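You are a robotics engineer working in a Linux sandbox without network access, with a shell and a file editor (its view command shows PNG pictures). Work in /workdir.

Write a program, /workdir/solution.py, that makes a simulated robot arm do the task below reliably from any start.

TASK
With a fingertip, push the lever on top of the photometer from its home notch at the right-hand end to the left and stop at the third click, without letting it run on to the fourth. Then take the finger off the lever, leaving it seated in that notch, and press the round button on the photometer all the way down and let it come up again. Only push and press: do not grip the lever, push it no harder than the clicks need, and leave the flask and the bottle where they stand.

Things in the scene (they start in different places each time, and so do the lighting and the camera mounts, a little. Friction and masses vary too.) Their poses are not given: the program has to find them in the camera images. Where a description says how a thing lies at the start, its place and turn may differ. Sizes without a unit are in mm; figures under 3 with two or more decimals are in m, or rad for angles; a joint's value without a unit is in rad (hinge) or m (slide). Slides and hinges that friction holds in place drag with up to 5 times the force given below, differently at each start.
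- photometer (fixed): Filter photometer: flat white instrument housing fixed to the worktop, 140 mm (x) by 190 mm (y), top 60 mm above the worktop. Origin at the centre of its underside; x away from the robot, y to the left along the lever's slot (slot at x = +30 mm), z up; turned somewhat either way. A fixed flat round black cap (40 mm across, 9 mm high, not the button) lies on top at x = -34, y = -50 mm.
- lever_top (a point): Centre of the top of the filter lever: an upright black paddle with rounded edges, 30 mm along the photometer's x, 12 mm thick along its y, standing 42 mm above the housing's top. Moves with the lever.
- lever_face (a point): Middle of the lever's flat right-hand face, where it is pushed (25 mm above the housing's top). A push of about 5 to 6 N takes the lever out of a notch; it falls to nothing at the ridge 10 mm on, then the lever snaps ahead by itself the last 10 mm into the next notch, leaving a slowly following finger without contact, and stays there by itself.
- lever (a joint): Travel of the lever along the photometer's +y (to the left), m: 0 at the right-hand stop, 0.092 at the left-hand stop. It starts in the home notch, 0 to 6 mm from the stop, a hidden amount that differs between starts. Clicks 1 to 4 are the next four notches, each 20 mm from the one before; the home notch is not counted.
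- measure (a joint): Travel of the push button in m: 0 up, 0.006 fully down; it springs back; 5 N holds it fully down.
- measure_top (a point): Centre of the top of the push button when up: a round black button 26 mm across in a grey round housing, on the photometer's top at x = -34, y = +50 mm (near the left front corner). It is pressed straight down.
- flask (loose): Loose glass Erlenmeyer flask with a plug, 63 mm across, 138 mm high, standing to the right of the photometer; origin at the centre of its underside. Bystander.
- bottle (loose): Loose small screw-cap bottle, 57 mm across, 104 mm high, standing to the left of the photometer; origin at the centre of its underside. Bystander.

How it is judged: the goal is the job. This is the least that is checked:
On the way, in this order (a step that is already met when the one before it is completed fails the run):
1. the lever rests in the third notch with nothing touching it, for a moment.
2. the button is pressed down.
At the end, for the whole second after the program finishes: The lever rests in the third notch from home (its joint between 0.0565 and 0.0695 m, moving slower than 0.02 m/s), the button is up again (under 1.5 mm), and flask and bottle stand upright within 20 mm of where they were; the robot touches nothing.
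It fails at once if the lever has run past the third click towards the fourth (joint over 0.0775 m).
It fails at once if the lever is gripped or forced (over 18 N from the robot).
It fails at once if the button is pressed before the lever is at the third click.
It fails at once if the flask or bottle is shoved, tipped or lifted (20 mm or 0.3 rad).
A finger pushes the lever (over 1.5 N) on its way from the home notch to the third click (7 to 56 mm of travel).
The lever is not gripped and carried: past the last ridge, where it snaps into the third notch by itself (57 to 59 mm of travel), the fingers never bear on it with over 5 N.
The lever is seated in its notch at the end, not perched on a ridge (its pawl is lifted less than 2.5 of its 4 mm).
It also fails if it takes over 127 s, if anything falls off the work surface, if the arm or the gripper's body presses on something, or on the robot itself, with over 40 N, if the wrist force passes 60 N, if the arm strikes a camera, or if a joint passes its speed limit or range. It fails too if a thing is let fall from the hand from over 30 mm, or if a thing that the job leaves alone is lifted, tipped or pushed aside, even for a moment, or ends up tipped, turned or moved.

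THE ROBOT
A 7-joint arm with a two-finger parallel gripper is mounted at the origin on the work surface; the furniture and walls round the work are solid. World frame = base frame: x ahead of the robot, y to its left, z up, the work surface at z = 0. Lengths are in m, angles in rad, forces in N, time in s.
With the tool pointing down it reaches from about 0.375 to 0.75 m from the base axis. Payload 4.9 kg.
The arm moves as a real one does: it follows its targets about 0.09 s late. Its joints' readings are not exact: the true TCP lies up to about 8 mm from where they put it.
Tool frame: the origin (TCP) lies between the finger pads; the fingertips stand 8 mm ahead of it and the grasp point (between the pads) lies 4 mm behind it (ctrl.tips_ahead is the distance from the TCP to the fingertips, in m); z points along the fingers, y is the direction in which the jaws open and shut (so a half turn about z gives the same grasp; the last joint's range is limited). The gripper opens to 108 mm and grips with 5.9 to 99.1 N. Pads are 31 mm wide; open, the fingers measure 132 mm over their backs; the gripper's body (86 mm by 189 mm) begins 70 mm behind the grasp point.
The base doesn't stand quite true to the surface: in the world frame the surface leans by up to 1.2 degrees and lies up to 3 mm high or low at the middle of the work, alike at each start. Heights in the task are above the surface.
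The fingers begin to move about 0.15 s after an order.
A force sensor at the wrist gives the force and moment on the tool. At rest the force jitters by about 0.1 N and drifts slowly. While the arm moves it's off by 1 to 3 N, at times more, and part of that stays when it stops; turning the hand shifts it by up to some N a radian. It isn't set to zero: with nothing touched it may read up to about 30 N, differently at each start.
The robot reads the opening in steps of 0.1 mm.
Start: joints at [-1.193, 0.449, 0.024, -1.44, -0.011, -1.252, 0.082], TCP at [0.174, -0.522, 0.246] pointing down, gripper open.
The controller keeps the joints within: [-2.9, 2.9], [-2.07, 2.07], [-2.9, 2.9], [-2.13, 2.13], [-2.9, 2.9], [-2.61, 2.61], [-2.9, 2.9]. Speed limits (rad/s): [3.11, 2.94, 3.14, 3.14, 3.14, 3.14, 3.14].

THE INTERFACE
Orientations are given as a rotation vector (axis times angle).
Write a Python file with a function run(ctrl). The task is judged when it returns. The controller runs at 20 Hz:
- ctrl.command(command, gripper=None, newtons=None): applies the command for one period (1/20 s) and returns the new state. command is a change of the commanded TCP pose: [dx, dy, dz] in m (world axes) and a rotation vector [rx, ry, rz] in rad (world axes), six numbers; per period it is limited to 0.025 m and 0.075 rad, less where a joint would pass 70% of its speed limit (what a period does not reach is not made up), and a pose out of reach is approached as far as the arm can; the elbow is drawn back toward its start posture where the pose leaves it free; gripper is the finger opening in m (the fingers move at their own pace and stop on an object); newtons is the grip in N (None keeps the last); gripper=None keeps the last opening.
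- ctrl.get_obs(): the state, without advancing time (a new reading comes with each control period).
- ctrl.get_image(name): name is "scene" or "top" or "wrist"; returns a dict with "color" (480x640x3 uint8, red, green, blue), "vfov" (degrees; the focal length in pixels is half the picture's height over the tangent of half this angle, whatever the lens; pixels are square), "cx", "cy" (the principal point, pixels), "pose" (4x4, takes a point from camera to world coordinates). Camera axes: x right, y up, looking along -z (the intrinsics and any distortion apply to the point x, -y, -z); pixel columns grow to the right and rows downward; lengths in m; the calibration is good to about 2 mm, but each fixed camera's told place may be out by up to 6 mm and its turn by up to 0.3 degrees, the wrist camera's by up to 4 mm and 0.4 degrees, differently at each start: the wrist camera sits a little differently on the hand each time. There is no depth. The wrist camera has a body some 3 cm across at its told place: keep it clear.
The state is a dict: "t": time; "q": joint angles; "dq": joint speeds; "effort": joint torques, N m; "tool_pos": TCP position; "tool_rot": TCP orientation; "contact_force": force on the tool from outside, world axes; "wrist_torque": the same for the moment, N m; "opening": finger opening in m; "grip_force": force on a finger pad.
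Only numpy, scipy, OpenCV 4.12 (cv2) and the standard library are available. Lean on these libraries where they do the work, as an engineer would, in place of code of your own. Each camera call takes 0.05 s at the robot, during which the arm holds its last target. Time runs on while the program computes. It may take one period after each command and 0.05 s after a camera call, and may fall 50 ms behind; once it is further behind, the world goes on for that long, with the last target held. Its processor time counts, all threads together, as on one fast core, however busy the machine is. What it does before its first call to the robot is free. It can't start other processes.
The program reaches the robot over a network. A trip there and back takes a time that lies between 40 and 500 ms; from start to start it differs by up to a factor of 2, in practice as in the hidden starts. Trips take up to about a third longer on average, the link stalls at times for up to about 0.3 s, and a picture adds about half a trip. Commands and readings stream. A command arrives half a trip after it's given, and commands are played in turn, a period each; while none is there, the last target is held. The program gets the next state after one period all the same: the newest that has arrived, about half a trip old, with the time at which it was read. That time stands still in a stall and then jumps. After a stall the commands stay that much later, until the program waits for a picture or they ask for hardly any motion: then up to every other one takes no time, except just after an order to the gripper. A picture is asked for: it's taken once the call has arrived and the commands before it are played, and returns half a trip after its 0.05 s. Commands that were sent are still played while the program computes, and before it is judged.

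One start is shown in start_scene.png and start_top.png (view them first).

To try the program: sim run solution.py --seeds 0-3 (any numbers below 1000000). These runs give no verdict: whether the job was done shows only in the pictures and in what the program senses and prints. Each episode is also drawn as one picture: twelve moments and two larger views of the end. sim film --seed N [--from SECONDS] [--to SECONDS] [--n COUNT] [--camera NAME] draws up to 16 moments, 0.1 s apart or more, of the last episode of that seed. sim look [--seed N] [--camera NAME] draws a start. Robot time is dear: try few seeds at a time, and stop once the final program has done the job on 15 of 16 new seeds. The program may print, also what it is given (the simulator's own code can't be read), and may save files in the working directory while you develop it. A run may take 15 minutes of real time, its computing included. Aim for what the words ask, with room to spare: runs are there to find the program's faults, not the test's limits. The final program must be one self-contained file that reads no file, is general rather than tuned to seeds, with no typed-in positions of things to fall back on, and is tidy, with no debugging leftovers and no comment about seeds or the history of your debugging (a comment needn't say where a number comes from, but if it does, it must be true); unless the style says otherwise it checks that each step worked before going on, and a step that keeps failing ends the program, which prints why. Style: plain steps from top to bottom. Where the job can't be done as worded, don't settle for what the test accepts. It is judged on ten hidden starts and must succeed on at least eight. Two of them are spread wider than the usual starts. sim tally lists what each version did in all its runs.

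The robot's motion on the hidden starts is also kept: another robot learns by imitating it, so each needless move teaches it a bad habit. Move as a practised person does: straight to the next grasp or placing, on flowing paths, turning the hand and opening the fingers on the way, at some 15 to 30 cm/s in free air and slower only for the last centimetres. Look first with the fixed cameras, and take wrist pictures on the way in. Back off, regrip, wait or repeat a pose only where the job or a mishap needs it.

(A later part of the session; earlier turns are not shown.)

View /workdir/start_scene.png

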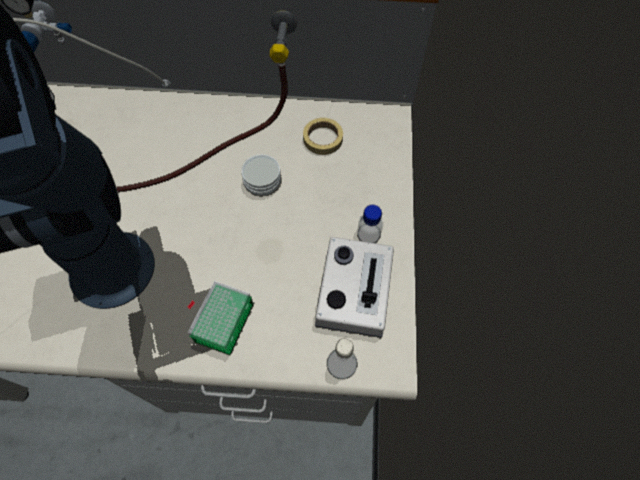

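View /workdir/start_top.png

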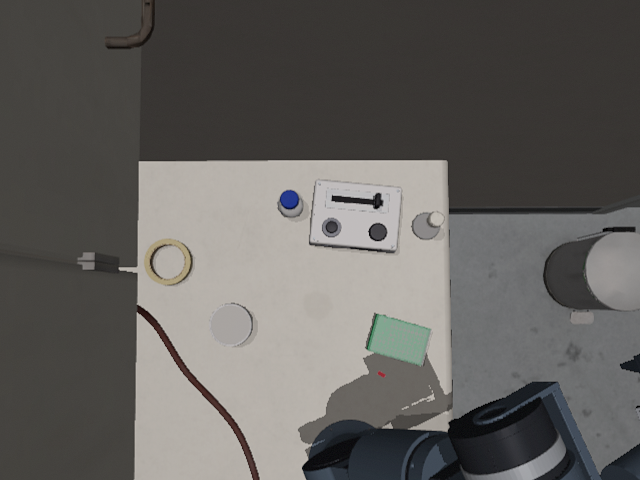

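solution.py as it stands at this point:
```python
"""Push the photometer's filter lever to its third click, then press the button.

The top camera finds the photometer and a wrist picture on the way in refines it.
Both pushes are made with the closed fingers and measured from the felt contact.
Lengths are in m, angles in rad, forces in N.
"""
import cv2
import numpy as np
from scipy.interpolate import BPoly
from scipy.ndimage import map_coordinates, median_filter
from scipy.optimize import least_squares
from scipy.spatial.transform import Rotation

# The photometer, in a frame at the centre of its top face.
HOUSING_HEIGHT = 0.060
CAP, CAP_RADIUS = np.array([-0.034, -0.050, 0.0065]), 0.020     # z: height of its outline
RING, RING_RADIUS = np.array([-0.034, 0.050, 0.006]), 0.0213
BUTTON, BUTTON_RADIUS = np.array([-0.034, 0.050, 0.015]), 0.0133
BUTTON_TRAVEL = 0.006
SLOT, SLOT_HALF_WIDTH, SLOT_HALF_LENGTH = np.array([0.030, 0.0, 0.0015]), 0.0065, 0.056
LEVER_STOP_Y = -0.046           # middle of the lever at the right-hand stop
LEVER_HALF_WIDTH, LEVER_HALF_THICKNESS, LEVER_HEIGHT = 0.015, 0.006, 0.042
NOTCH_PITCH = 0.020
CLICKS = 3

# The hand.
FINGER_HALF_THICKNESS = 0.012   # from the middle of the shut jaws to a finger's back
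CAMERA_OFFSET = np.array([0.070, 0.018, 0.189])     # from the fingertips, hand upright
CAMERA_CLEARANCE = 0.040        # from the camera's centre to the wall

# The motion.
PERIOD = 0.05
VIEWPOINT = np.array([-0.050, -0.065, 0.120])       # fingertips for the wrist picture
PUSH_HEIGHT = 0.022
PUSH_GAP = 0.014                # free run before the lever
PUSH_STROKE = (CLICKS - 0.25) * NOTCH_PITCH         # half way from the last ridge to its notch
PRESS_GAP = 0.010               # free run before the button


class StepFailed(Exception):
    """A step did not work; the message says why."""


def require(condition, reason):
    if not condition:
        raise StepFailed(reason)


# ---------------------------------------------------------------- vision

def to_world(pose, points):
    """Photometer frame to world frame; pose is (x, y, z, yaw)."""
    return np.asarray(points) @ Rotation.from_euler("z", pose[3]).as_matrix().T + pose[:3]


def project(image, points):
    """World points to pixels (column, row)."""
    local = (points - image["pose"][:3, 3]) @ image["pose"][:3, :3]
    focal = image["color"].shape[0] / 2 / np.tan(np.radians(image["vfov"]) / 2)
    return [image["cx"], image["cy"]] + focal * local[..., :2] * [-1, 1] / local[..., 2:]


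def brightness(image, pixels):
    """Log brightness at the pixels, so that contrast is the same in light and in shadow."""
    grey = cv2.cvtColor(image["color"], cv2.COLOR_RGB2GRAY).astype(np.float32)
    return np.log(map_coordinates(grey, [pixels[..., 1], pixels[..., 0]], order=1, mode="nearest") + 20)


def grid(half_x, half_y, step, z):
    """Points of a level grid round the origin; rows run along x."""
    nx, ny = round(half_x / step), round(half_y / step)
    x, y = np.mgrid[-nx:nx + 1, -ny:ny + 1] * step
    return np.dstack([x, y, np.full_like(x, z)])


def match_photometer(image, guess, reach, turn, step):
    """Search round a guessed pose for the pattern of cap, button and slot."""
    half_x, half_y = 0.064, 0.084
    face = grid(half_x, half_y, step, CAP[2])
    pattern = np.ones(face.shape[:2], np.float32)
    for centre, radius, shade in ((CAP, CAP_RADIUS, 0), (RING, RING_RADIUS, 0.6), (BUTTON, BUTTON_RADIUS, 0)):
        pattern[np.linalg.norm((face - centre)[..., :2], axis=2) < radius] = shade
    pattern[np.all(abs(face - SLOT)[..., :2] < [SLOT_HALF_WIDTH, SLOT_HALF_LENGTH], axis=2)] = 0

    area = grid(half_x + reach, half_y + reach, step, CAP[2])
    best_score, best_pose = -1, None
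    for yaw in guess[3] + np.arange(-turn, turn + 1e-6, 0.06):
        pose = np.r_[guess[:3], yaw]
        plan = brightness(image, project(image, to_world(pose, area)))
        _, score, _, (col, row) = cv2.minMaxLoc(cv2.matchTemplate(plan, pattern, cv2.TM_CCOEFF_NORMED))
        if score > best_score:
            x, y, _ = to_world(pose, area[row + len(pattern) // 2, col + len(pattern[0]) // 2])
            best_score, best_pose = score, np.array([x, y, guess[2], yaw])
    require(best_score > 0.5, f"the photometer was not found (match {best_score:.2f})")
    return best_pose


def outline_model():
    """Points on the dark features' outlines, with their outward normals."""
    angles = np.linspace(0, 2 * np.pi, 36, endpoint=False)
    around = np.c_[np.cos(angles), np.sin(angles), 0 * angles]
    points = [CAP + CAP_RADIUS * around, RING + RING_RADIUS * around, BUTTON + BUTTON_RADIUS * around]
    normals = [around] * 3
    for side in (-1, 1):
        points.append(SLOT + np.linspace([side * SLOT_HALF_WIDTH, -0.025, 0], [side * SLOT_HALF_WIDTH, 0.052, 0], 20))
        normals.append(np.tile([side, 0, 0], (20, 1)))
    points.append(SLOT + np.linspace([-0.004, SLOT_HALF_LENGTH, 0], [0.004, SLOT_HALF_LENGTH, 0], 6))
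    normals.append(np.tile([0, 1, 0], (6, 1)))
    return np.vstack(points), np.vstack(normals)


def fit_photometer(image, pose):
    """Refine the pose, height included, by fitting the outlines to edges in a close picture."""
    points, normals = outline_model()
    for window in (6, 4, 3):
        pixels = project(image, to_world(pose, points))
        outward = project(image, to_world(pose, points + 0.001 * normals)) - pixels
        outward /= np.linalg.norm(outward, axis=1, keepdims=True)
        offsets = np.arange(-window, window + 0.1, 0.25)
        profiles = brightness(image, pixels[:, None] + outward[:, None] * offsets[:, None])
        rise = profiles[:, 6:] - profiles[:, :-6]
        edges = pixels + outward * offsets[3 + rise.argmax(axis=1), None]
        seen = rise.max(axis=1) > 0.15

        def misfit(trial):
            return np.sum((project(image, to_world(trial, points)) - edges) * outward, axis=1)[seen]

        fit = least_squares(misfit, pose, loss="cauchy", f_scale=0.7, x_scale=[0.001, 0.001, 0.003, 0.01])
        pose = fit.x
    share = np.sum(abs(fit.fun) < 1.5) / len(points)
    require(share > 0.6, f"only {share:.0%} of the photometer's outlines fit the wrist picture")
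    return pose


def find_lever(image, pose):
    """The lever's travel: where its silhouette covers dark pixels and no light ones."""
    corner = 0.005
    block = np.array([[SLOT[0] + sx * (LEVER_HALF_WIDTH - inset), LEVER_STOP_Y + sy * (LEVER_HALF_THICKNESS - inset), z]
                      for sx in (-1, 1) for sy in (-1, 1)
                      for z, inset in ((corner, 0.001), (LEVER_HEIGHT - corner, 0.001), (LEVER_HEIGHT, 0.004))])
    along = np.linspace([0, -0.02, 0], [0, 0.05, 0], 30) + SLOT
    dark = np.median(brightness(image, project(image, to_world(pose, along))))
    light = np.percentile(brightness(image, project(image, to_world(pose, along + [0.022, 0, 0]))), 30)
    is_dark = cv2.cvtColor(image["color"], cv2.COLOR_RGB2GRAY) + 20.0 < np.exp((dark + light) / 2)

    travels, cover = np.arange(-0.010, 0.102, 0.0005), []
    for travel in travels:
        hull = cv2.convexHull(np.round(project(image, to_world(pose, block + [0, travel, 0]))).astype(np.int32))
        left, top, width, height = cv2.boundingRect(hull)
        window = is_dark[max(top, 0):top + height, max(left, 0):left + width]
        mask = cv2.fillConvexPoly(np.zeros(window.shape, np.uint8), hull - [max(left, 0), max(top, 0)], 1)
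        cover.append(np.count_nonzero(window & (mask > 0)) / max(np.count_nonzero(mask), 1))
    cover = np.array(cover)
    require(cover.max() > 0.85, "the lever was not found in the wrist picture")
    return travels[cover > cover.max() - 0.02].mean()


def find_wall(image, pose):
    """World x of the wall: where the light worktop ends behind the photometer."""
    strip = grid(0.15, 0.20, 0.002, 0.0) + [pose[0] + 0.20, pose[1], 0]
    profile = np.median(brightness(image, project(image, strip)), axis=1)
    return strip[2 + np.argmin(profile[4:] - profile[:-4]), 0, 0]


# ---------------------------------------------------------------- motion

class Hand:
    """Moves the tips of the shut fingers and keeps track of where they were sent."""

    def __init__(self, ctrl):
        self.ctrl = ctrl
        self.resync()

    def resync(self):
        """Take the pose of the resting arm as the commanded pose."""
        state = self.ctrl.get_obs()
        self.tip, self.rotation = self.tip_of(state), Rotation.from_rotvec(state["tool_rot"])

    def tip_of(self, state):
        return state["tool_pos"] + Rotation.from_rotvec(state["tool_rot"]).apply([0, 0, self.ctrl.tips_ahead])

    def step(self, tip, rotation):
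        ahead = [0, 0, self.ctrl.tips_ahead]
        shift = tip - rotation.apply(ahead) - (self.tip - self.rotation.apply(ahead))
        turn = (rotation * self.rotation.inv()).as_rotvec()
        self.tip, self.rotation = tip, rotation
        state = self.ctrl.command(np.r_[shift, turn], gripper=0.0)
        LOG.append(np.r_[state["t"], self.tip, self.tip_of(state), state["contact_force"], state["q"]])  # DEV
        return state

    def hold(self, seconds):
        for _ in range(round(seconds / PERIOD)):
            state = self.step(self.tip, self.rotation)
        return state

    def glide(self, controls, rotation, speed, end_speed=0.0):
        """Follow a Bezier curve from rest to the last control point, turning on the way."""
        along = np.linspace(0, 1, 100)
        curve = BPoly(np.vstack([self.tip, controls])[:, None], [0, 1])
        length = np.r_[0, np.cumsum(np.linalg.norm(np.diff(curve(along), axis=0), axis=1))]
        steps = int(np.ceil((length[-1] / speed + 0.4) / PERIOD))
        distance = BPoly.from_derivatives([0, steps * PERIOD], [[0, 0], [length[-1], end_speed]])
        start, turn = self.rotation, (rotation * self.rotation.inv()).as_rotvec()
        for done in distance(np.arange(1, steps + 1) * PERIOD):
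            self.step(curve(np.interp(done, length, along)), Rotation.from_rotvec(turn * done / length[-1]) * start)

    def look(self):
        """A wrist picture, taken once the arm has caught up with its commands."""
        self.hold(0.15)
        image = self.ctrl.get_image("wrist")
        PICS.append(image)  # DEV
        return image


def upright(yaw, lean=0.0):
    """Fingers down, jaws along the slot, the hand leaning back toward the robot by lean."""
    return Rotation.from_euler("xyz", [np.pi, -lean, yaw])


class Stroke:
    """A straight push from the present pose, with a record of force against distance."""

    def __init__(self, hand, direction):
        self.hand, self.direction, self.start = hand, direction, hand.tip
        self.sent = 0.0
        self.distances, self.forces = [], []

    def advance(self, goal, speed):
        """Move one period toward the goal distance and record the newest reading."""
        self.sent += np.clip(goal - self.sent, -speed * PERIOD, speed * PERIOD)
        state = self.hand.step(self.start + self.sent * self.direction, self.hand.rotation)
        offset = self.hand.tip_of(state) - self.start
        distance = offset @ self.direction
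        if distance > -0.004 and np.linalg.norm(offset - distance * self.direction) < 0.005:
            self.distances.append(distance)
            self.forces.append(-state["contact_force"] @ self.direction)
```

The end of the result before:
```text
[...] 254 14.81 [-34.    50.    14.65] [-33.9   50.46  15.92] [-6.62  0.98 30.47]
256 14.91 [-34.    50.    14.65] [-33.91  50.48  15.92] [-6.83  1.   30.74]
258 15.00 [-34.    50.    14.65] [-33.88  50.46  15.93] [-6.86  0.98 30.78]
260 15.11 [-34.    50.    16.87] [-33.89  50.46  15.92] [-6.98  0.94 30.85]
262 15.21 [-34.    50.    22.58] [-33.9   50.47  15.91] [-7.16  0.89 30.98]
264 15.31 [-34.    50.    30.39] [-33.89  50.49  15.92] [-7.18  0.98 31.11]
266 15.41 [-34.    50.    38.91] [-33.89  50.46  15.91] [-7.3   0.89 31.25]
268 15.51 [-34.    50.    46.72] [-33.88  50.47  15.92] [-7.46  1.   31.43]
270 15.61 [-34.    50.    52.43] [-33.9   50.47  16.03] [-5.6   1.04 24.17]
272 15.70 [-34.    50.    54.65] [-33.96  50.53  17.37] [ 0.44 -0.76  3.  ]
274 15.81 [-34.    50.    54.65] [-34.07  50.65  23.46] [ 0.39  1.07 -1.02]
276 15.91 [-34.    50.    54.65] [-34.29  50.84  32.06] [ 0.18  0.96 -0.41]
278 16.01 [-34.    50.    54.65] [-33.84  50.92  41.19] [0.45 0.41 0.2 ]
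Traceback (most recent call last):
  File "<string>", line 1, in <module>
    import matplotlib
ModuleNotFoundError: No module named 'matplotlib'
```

```bash
cd /workdir; python3 - <<'E'
s=open('solution.py').read()
s=s[:s.index('# ---------------------------------------------------------------- motion')]
s=s.replace("import map_coordinates, median_filter","import map_coordinates")
s=s.replace('''# The photometer, in a frame at the centre of its top face.
''','''# The photometer, in a frame at the centre of its top face.
# Round parts are placed at the height of the outline that a camera sees from above.
''').replace("     # z: height of its outline","")
s=s.replace("BUTTON_TRAVEL = 0.006\n","BUTTON_TOP, BUTTON_TRAVEL = np.array([-0.034, 0.050, 0.022]), 0.006\n")
a=s.index("PUSH_HEIGHT =");b=s.index("\n\nclass StepFailed")
s=s[:a]+'''PUSH_HEIGHT = 0.022
PUSH_GAP = 0.014                # free run before the lever
PUSH_SPEED = 0.030
PUSH_STROKE = CLICKS * NOTCH_PITCH - 0.003          # over the last ridge, short of its notch
CLICK_FORCE = 3.0               # above this the finger is working against a notch
JAM_FORCE = 14.0
PRESS_GAP = 0.010               # free run before the button
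PRESS_SPEED = 0.015
PRESS_LEAD = 0.0012             # how far the target must lead the fingertips to load them
TOUCH_FORCE = 0.9               # less than the preload of the button's spring
BOTTOM_FORCE = 7.5              # more than that spring gives when fully down
ATTEMPTS = 3
'''+s[b:]
s+='''# ---------------------------------------------------------------- motion

class Hand:
    """Moves the tips of the shut fingers and records what they feel."""

    def __init__(self, ctrl):
        self.ctrl = ctrl
        self.tip, self.rotation = self.pose_of(ctrl.get_obs())      # the commanded pose
        self.tips, self.forces = [], []                             # readings since the last picture

    def pose_of(self, state):
        rotation = Rotation.from_rotvec(state["tool_rot"])
        return state["tool_pos"] + rotation.apply([0, 0, self.ctrl.tips_ahead]), rotation

    def step(self, tip, rotation):
        ahead = [0, 0, self.ctrl.tips_ahead]
        shift = (tip - rotation.apply(ahead)) - (self.tip - self.rotation.apply(ahead))
        turn = (rotation * self.rotation.inv()).as_rotvec()
        state = self.ctrl.command(np.r_[shift, turn], gripper=0.0)
        self.tip, self.rotation = tip, rotation
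        self.tips.append(self.pose_of(state)[0])
        self.forces.append(state["contact_force"])

    def hold(self, seconds):
        for _ in range(round(seconds / PERIOD)):
            self.step(self.tip, self.rotation)

    def glide(self, controls, rotation, speed, end_speed=0.0):
        """Follow a Bezier curve from rest to the last control point, turning on the way."""
        along = np.linspace(0, 1, 100)
        curve = BPoly(np.vstack([self.tip, controls])[:, None], [0, 1])
        length = np.r_[0, np.cumsum(np.linalg.norm(np.diff(curve(along), axis=0), axis=1))]
        steps = int(np.ceil((length[-1] / speed + 0.4) / PERIOD))
        distance = BPoly.from_derivatives([0, steps * PERIOD], [[0, 0], [length[-1], end_speed]])
        start, turn = self.rotation, (rotation * self.rotation.inv()).as_rotvec()
        for done in distance(np.arange(1, steps + 1) * PERIOD):
            self.step(curve(np.interp(done, length, along)), Rotation.from_rotvec(turn * done / length[-1]) * start)

    def approach(self, goal, speed):
        """Move one period toward the goal, easing into it; returns the distance left."""
        way = goal - self.tip
        left = np.linalg.norm(way)
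        share = min(0.4, speed * PERIOD / max(left, 1e-9))
        self.step(self.tip + share * way, self.rotation)
        return (1 - share) * left

    def look(self):
        """Take a wrist picture at rest and start a new record of readings."""
        self.hold(0.15)
        image = self.ctrl.get_image("wrist")
        state = self.ctrl.get_obs()
        tip, rotation = self.pose_of(state)
        if np.linalg.norm(tip - self.tip) > 0.004:      # the target was out of reach
            self.tip, self.rotation = tip, rotation
        self.tips, self.forces = [tip], [state["contact_force"]]
        return image

    def felt(self, start, direction, free_run):
        """The record as distance from start and resisting force, zeroed over the free run."""
        distance = (np.array(self.tips) - start) @ direction
        force = -np.array(self.forces) @ direction
        free = np.minimum.accumulate(distance[::-1])[::-1] < free_run
        free[0] = True
        return distance, force - np.median(force[free][-12:])


def upright(yaw, lean=0.0):
    """Fingers down, jaws along the slot, the hand leaning back toward the robot by lean."""
    return Rotation.from_euler("xyz", [np.pi, -lean, yaw])


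# ---------------------------------------------------------------- the steps

def reach_lever(hand, pose, travel, wall_x):
    """Swing down beside the lever's right-hand face, arriving at pushing speed."""
    y = LEVER_STOP_Y + travel - LEVER_HALF_THICKNESS - FINGER_HALF_THICKNESS - PUSH_GAP
    start = np.array([SLOT[0], y, PUSH_HEIGHT])

    # The wrist camera juts out toward the wall: lean back if it would come too near.
    camera_x = to_world(pose, start + CAMERA_OFFSET + [[0, 0, 0], [0, PUSH_GAP + PUSH_STROKE, 0]])[:, 0].max()
    lean = np.clip((camera_x + CAMERA_CLEARANCE - wall_x) / CAMERA_OFFSET[2], 0, 0.3)

    path = start + [[0, -0.005, 0.060], [0, -0.008, 0], [0, 0, 0]]
    hand.glide(to_world(pose, path), upright(pose[3], lean), 0.20, end_speed=PUSH_SPEED)


def push_lever(hand, pose, from_home):
    """Push the lever, which stands from_home beyond its home notch, over the last ridge.

    Readings arrive too late to stop on the last click itself. The force rises sharply
    at every notch, though, so the earlier ones tell where the stroke has to end.
    """
    start, direction = hand.tip, to_world(pose, [0, 1, 0]) - pose[:3]
    seen_home = PUSH_GAP - from_home
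    for _ in range(round(8 / PERIOD)):
        distance, force = hand.felt(start, direction, PUSH_GAP / 2)
        on_stroke = np.linalg.norm(hand.tips - start - np.outer(distance, direction), axis=1) < 0.005
        require(force[-1] < JAM_FORCE, f"the lever does not give way at {force[-1]:.0f} N")
        loaded = on_stroke & (distance > PUSH_GAP / 2) & (force > CLICK_FORCE)
        rises = distance[1:][loaded[1:] & ~loaded[:-1]]
        if len(rises):
            # Lost readings can only make a rise look late, so the earliest one counts.
            notches = np.round((rises - seen_home - 0.002) / NOTCH_PITCH)
            home = np.min(rises - notches * NOTCH_PITCH)
        else:
            home = seen_home
        arrived = hand.approach(start + (home + PUSH_STROKE) * direction, PUSH_SPEED) < 0.0003
        if arrived and (len(rises) or distance[-1] > home + PUSH_STROKE - 0.002):
            return
    raise StepFailed("the hand did not complete the stroke along the slot")


def reach_button(hand, pose):
    """Draw the fingers off the lever toward the robot and arc over to the button."""
    y = to_world(np.r_[0, 0, 0, -pose[3]], hand.tip - pose[:3])[1]
    above = BUTTON_TOP + [0, 0, PRESS_GAP]
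    path = [[0.010, y - 0.004, 0.035], [above[0], y - 0.010, 0.050], above + [0, -0.010, 0.020], above]
    hand.glide(to_world(pose, path), upright(pose[3]), 0.20)


def press_button(hand):
    """Press the button onto its stop; returns the height at which it was first touched.

    The stop is stiff and readings arrive late, so the target never goes further than
    the travel that the readings so far show to be left.
    """
    start, down = hand.tip, np.array([0, 0, -1.0])
    creep = 0.0
    for _ in range(round(10 / PERIOD)):
        depth, force = hand.felt(start, down, 0.003)
        touch = depth[force < TOUCH_FORCE].max()
        require(touch < 2 * PRESS_GAP, "the fingers found no button")
        if force[-1] > BOTTOM_FORCE:
            require(depth[-1] - touch > BUTTON_TRAVEL - 0.0015, "the button stopped short of its full travel")
            return start[2] - touch
        travel_left = np.interp(force, [TOUCH_FORCE, TOUCH_FORCE + 0.1, 4.5], [BUTTON_TRAVEL, 0.005, 0])
        goal = np.max(depth + travel_left) + PRESS_LEAD + creep
        if hand.approach(start + goal * down, PRESS_SPEED) < 0.0002 and force[-1] > TOUCH_FORCE:
            creep += 0.00002
    raise StepFailed("the button's stop was not felt")


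def release_button(hand, touch_height):
    """Lift off and check that the button's spring followed the fingertips up."""
    first = len(hand.tips)
    hand.glide([hand.tip + [0, 0, 0.040]], hand.rotation, 0.12)
    for _ in range(round(3 / PERIOD)):
        if hand.tips[-1][2] > touch_height + 0.010:
            break
        hand.hold(PERIOD)
    depth = touch_height - np.array(hand.tips)[first:, 2]
    force = np.array(hand.forces)[first:, 2] - hand.forces[0][2]
    require(depth[-1] < -0.010, "the fingers did not lift off the button")
    rising = (depth > 0.001) & (depth < 0.004)
    require(not rising.any() or force[rising].max() > TOUCH_FORCE, "the button did not come up again")


def do_job(ctrl, hand):
    # 1. Find the photometer, anywhere in the arm's reach ahead, and the wall behind it.
    image = ctrl.get_image("top")
    pose = match_photometer(image, np.array([0.55, 0, HOUSING_HEIGHT, 0]), reach=0.28, turn=0.72, step=0.004)
    wall_x = find_wall(image, pose)

    home = None
    for _ in range(ATTEMPTS):
        # 2. Shut the fingers on the way there and measure photometer and lever from close by.
        hand.glide([to_world(pose, VIEWPOINT)], upright(pose[3]), 0.26)
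        image = hand.look()
        pose = fit_photometer(image, match_photometer(image, pose, reach=0.03, turn=0.12, step=0.002))
        travel = find_lever(image, pose)
        if home is None:
            home = travel
            require(home < NOTCH_PITCH * 0.6, "the lever is not in its home notch")

        # 3. Push the lever over three ridges.
        reach_lever(hand, pose, travel, wall_x)
        push_lever(hand, pose, travel - home)

        # 4. Leave it for the button, and see from there that it sits in the third notch.
        reach_button(hand, pose)
        clicks = (find_lever(hand.look(), pose) - home) / NOTCH_PITCH
        require(clicks < CLICKS + 0.3, "the lever ran on past the third click")
        if clicks > CLICKS - 0.3:
            break
    else:
        raise StepFailed(f"the lever stays {clicks:.1f} notches from home")

    # 5. Press the button all the way down and let it come up.
    touch_height = press_button(hand)
    release_button(hand, touch_height)


def run(ctrl):
    hand = Hand(ctrl)
    try:
        do_job(ctrl, hand)
        print("Done: lever at the third click, button pressed and released.")
    except StepFailed as failure:
        print(f"Stopped: {failure}.")
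        if hand.tips:
            hand.glide([hand.tip + [0, 0, 0.050]], hand.rotation, 0.12)
'''
open('solution.py','w').write(s)
E
cat > wrap.py <<'E'

# ---- instrumentation
_run=run
def run(ctrl):
    import pickle,time
    L=[];P=[];EV=[];H=[]
    class C:
        tips_ahead=ctrl.tips_ahead
        def get_obs(s):return ctrl.get_obs()
        def get_image(s,n):
            i=ctrl.get_image(n);P.append(i);return i
    c=C();c.command=ctrl.command
    st=Hand.step
    def step(h,tip,rot):
        st(h,tip,rot);o=ctrl.get_obs();L.append(np.r_[o['t'],h.tip,h.tips[-1],h.forces[-1],o['q']])
    Hand.step=step
    G=globals();old={}
    def w(n):
        f=old[n]=G[n]
        def g(*a,**k):
            i=len(L);r=f(*a,**k);EV.append((n,i,len(L),r,a[1] if n=='upright' and len(a)>1 else None));return r
        G[n]=g
    for n in 'match_photometer fit_photometer find_lever find_wall push_lever press_button release_button reach_button reach_lever upright'.split():w(n)
    try:_run(c)
    finally:
        Hand.step=st;G.update(old)
        for i in range(20):
            o=ctrl.command(np.zeros(6))
        P.append(ctrl.get_image('wrist'))
        L=np.array(L);fn='d/s_%d.pkl'%(time.time()*1000);pickle.dump((L,P,EV),open(fn,'wb'))
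        g=lambda n:[e for e in EV if e[0]==n]
        pose=g('fit_photometer')[-1][3]
        print(fn,'top',g('match_photometer')[0][3].round(3),'fit',pose.round(4),'wall',round(g('find_wall')[0][3],3),'lean',[round(float(e[4]),2) for e in g('upright') if e[4] is not None])
        print('lever',[round(float(e[3]*1e3),1) for e in g('find_lever')],'end',round(find_lever(P[-1],pose)*1e3,1),'q4min',L[:,13].min().round(2),'T',L[-1,0])
        cs,sn=np.cos(pose[3]),np.sin(pose[3]);R=np.array([[cs,-sn,0],[sn,cs,0],[0,0,1]])
        X=(L[:,4:7]-pose[:3])@R*1e3;F=L[:,7:10]@R
        a=g('push_lever')[0][1];b=g('reach_button')[0][2];f=-(F[a:b,1]-np.median(F[a-5:a+8,1]));y=X[a:b,1];ld=f>3
        r=y[1:][ld[1:]&~ld[:-1]];k=(X[a:b,0]>22)
        print('rises',r.round(1),'pred',round(-64+g('find_lever')[0][3]*1e3,1),'last load',round(y[(f>1.2)&k].max()-r[0],1),'end',round(y[k].max()-r[0],1),'peak',f.max().round(1))
        e=g('press_button')[0];a=e[1];f=F[a:,2]-F[a,2]
        print('touch',round((e[3]-pose[2])*1e3,1),'travel',round((e[3]-L[a:,6].min())*1e3,2),'peak',f.max().round(1),'dur',round(L[e[2],0]-L[a,0],2),'cmd past',round((e[3]-L[a:,3].min())*1e3,2))
E
cat solution.py wrap.py > t1.py; sim run t1.py --seeds 0-3
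```

```text
seed 0: ran (16.28 s, 0.05 s of it while the program computed)
  peaks (forces smoothed over 0.04 s; joint_speed as a share of its limit): {'wrist_N': 16.99, 'joint_speed': 0.2}
  printed:
    Done: lever at the third click, button pressed and released.
    d/s_1799217648974.pkl top [ 0.469  0.062  0.06  -0.12 ] fit [ 0.4612  0.0586  0.0613 -0.1315] wall 0.673 lean [0.0]
    lever [3.8, 62.3] end 62.3 q4min -2.05 T 12.9833
    rises [-59.5 -39.6 -19.4] pred -60.2 last load 53.4 end 57.0 peak 9.1
    touch 22.7 travel 6.8 peak 17.1 dur 2.45 cmd past 7.98
seed 1: ran (15.9 s)
  peaks (forces smoothed over 0.04 s; joint_speed as a share of its limit): {'wrist_N': 16.56, 'joint_speed': 0.19}
  printed:
    Done: lever at the third click, button pressed and released.
    d/s_1799217648580.pkl top [ 0.475  0.009  0.06  -0.12 ] fit [ 0.4783  0.0016  0.0613 -0.1245] wall 0.665 lean [0.0]
    lever [6.5, 66.5] end 66.5 q4min -2.01 T 12.6083
    rises [-60.6 -40.8 -21. ] pred -57.5 last load 51.6 end 56.5 peak 8.2
    touch 22.9 travel 6.69 peak 16.5 dur 2.35 cmd past 7.87
seed 2: ran (16.52 s, 0.1 s of it while the program computed)
  peaks (forces smoothed over 0.04 s; joint_speed as a share of its limit): {'wrist_N': 16.69, 'joint_speed': 0.19}
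  printed:
    Done: lever at the third click, button pressed and released.
    d/s_1799217649714.pkl top [0.526 0.098 0.06  0.12 ] fit [0.5192 0.0893 0.0592 0.08  ] wall 0.674 lean [0.0]
    lever [3.3, 62.0] end 62.0 q4min -1.95 T 13.1583
    rises [-59.1 -39.2 -19.3] pred -60.7 last load 50.8 end 56.9 peak 8.7
    touch 23.8 travel 6.26 peak 16.4 dur 2.19 cmd past 7.37
seed 3: ran (15.77 s, 0.15 s of it while the program computed)
  peaks (forces smoothed over 0.04 s; joint_speed as a share of its limit): {'wrist_N': 15.26, 'joint_speed': 0.24}
  printed:
    Done: lever at the third click, button pressed and released.
    d/s_1799217647636.pkl top [ 0.442  0.069  0.06  -0.12 ] fit [ 0.4423  0.0713  0.0619 -0.1461] wall 0.67 lean [0.0]
    lever [5.8, 64.8] end 65.0 q4min -2.1 T 12.5583
    rises [-58.4 -38.4 -18.1] pred -58.2 last load 52.4 end 56.8 peak 8.5
    touch 21.8 travel 6.49 peak 15.1 dur 2.14 cmd past 7.43
seed 0 drawn, picture: /workdir/pics/film_9_0.png
seed 1 drawn, picture: /workdir/pics/film_9_1.png
seed 2 drawn, picture: /workdir/pics/film_9_2.png
seed 3 drawn, picture: /workdir/pics/film_9_3.png
4 run
```

```bash
cd /workdir; python3 -c "
import pickle,numpy as np
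np.set_printoptions(precision=3,suppress=True,linewidth=200)
L,P,EV=pickle.load(open('d/s_1799217647636.pkl','rb'))
for i in range(0,len(L),5):print(i,L[i,:7],L[i,10:].round(2))
a=[e for e in EV if e[0]=='press_button'][0][1]
for l in L[a:a+60]:print(l[0],l[3]*1e3,l[6]*1e3,round(l[9]-L[a,9],1))
"
```

View /workdir/pics/film_9_3.png

```text
0 [ 0.625  0.174 -0.521  0.238  0.174 -0.522  0.238] [-1.19  0.45  0.02 -1.44 -0.01 -1.25  0.08]
5 [ 0.875  0.181 -0.503  0.236  0.174 -0.522  0.238] [-1.19  0.45  0.02 -1.44 -0.01 -1.25  0.08]
10 [ 1.125  0.197 -0.462  0.232  0.174 -0.521  0.238] [-1.19  0.45  0.02 -1.44 -0.01 -1.25  0.08]
15 [ 1.375  0.22  -0.405  0.225  0.18  -0.504  0.236] [-1.17  0.42  0.02 -1.49 -0.01 -1.23  0.07]
20 [ 1.625  0.247 -0.337  0.218  0.196 -0.464  0.232] [-1.11  0.36  0.03 -1.6  -0.01 -1.19  0.05]
25 [ 1.867  0.276 -0.263  0.21   0.218 -0.41   0.226] [-1.03  0.28  0.04 -1.72 -0.01 -1.14  0.03]
30 [ 2.125  0.306 -0.188  0.202  0.245 -0.341  0.219] [-0.91  0.19  0.07 -1.86 -0.01 -1.08  0.03]
35 [ 2.375  0.333 -0.118  0.194  0.274 -0.269  0.211] [-0.77  0.12  0.11 -1.98 -0.01 -1.04  0.06]
40 [ 2.617  0.357 -0.059  0.188  0.302 -0.197  0.204] [-0.62  0.07  0.16 -2.06 -0.01 -1.01  0.11]
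45 [ 2.867  0.374 -0.014  0.183  0.33  -0.126  0.196] [-0.44  0.06  0.2  -2.09 -0.01 -0.98  0.18]
50 [ 3.125  0.383  0.009  0.18   0.354 -0.063  0.189] [-0.28  0.08  0.24 -2.1  -0.02 -0.96  0.24]
55 [ 3.375  0.384  0.011  0.18   0.372 -0.017  0.184] [-0.17  0.11  0.26 -2.08 -0.03 -0.95  0.29]
60 [4.375 0.398 0.007 0.173 0.384 0.011 0.18 ] [-0.07  0.14  0.23 -2.05 -0.04 -0.95  0.3 ]
65 [ 4.617  0.427 -0.001  0.151  0.384  0.011  0.18 ] [-0.07  0.14  0.23 -2.05 -0.04 -0.95  0.3 ]
70 [ 4.875  0.452 -0.008  0.117  0.397  0.008  0.174] [-0.05  0.18  0.2  -2.02 -0.04 -0.94  0.29]
75 [ 5.125  0.461 -0.007  0.088  0.425 -0.     0.153] [-0.05  0.27  0.17 -1.98 -0.06 -0.9   0.28]
80 [ 5.367  0.462 -0.     0.084  0.449 -0.007  0.121] [-0.04  0.36  0.15 -1.95 -0.07 -0.84  0.28]
85 [ 5.617  0.463  0.007  0.084  0.46  -0.008  0.09 ] [-0.03  0.44  0.13 -1.94 -0.08 -0.77  0.29]
90 [ 5.875  0.464  0.015  0.084  0.462 -0.001  0.085] [ 0.    0.45  0.11 -1.94 -0.07 -0.75  0.3 ]
95 [6.125 0.465 0.022 0.084 0.464 0.007 0.085] [ 0.03  0.45  0.09 -1.93 -0.06 -0.76  0.3 ]
100 [6.375 0.466 0.03  0.084 0.464 0.012 0.085] [ 0.06  0.46  0.08 -1.93 -0.05 -0.76  0.31]
105 [6.625 0.468 0.037 0.084 0.466 0.021 0.085] [ 0.08  0.46  0.07 -1.92 -0.04 -0.76  0.32]
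110 [6.875 0.469 0.044 0.084 0.466 0.029 0.084] [ 0.1   0.47  0.06 -1.91 -0.04 -0.76  0.33]
115 [7.125 0.47  0.052 0.084 0.467 0.035 0.084] [ 0.13  0.47  0.05 -1.9  -0.03 -0.77  0.34]
120 [7.367 0.471 0.059 0.084 0.469 0.044 0.084] [ 0.15  0.48  0.04 -1.9  -0.03 -0.77  0.35]
125 [7.625 0.472 0.065 0.084 0.469 0.05  0.085] [ 0.17  0.48  0.03 -1.89 -0.02 -0.77  0.36]
130 [7.875 0.465 0.065 0.088 0.471 0.058 0.084] [ 0.19  0.49  0.02 -1.88 -0.02 -0.77  0.37]
135 [8.117 0.436 0.072 0.101 0.472 0.065 0.084] [ 0.21  0.49  0.02 -1.88 -0.01 -0.78  0.38]
140 [8.367 0.415 0.105 0.106 0.467 0.065 0.086] [ 0.22  0.48  0.01 -1.88 -0.01 -0.78  0.37]
145 [8.625 0.416 0.125 0.095 0.438 0.07  0.101] [ 0.26  0.42 -0.01 -1.95  0.01 -0.78  0.39]
150 [9.567 0.416 0.126 0.093 0.416 0.125 0.094] [ 0.4   0.42 -0.02 -1.97  0.01 -0.75  0.52]
155 [9.817 0.416 0.126 0.089 0.416 0.125 0.094] [ 0.4   0.41 -0.02 -1.97  0.01 -0.75  0.52]
160 [10.067  0.416  0.126  0.087  0.416  0.126  0.094] [ 0.4   0.42 -0.02 -1.97  0.01 -0.75  0.52]
165 [10.308  0.416  0.126  0.085  0.416  0.126  0.091] [ 0.41  0.42 -0.03 -1.98  0.02 -0.74  0.51]
170 [10.567  0.416  0.126  0.082  0.416  0.126  0.088] [ 0.41  0.43 -0.04 -1.98  0.02 -0.73  0.51]
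175 [10.817  0.416  0.126  0.08   0.416  0.126  0.086] [ 0.42  0.43 -0.04 -1.98  0.03 -0.73  0.51]
180 [11.067  0.416  0.126  0.077  0.416  0.126  0.082] [ 0.42  0.44 -0.05 -1.98  0.03 -0.72  0.5 ]
185 [11.317  0.416  0.126  0.077  0.416  0.126  0.081] [ 0.42  0.45 -0.05 -1.98  0.03 -0.72  0.5 ]
190 [11.558  0.416  0.126  0.076  0.416  0.126  0.078] [ 0.43  0.45 -0.05 -1.98  0.04 -0.71  0.5 ]
195 [11.817  0.416  0.126  0.08   0.416  0.125  0.077] [ 0.43  0.45 -0.06 -1.98  0.04 -0.71  0.49]
200 [12.067  0.416  0.126  0.098  0.416  0.125  0.077] [ 0.43  0.45 -0.06 -1.98  0.04 -0.71  0.49]
205 [12.317  0.416  0.126  0.114  0.416  0.125  0.079] [ 0.44  0.45 -0.07 -1.98  0.04 -0.71  0.49]
210 [12.558  0.416  0.126  0.116  0.415  0.126  0.096] [ 0.44  0.42 -0.07 -1.96  0.04 -0.76  0.49]
9.5667 93.16476295313508 94.2201111547613 0.0
9.6167 92.41476295313508 94.28175103652397 -0.2
9.6667 91.66476295313508 94.3245458641182 -0.1
9.7083 90.91476295313508 94.35810821828889 -0.1
9.7667 90.16476295313508 94.37840299719198 -0.0
9.8167 89.41476295313508 94.38680105843474 -0.2
9.8667 88.66476295313508 94.39321221311553 -0.1
9.9167 87.97780893483899 94.38874164670658 -0.1
9.9667 87.56563652386133 94.39681450505599 -0.3
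10.0167 87.31833307727474 94.39734357690273 -0.3
10.0667 87.16995100932279 94.30944221476348 -0.1
10.1167 87.08092176855162 93.93556136834734 -0.1
10.1667 86.94277760846991 93.26669679890688 -0.1
10.2167 86.5923452846447 92.3958340496937 -0.1
10.2667 86.0337407906643 91.39845683634778 -0.1
10.3083 85.2996272089377 90.58493441193023 -0.2
10.3583 84.5496272089377 89.67570557715379 -0.3
10.4083 83.7996272089377 88.87810068262233 -0.5
10.4583 83.0496272089377 88.28733434204902 -0.3
10.5167 82.2996272089377 87.86707754190881 -0.2
10.5667 81.64660734212615 87.6578556115326 -0.2
10.6083 81.17110664988871 87.55186883523406 -0.2
10.6667 80.84341152402685 87.39702528680867 -0.2
10.7167 80.58485702913957 87.14477564975209 -0.3
10.7667 80.32882447738459 86.71821051708648 -0.2
10.8167 80.00457889326535 86.12470836634425 0.1
10.8667 79.57263068249691 85.36759523797214 -0.2
10.9167 79.01061650468701 84.5107898442164 -0.0
10.9667 78.33068584049876 83.71956687448383 -0.2
11.0167 77.6062382540928 83.00800783939778 1.5
11.0667 77.17156970224922 82.39121194811426 1.6
11.1083 76.91076857114305 81.95646656676585 1.9
11.1583 76.75428789247935 81.55119420456008 2.1
11.2167 76.66039948528115 81.20827550040939 2.4
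11.2667 76.59606644096223 80.95210136173182 2.5
11.3167 76.54946661437087 80.68838144196295 2.7
11.3667 76.51350671841605 80.32236133848423 3.2
11.4083 76.48393078084317 79.92033006203084 3.2
11.4667 76.45818521829943 79.1982385766733 3.5
11.5167 76.4347378807732 78.4969422880231 3.8
11.5583 76.41266947825746 77.99068724668983 4.1
11.6083 76.36490982940805 77.56054103552854 4.4
11.6583 76.29116231185624 77.33954317815926 9.6
11.7083 76.80079194148588 77.30079158810217 11.9
11.7667 78.23486601555996 77.31816559464579 11.2
11.8167 80.45116231185625 77.30119038881908 11.8
11.8667 83.30745860815253 77.28614833846162 12.7
11.9167 86.6615326822266 77.2814866470468 12.9
11.9667 90.37116231185625 77.27421894425026 13.3
12.0167 94.29412527481921 77.27387101024368 13.8
12.0667 98.28819934889329 77.24965632777423 14.3
12.1167 102.21116231185623 77.22875534511066 15.1
12.1667 105.92079194148586 77.24544450523702 14.5
12.2167 109.27486601555994 77.34650261654389 9.1
12.2667 112.13116231185624 77.79394362971527 4.0
12.3167 114.34745860815254 79.14628356504019 2.8
12.3667 115.78153268222663 81.54796662428993 1.5
12.4167 116.29116231185624 84.74871335273284 -0.8
12.4667 116.29116231185624 88.41914916816887 -0.8
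12.5167 116.29116231185624 92.51671602389976 -0.3
```

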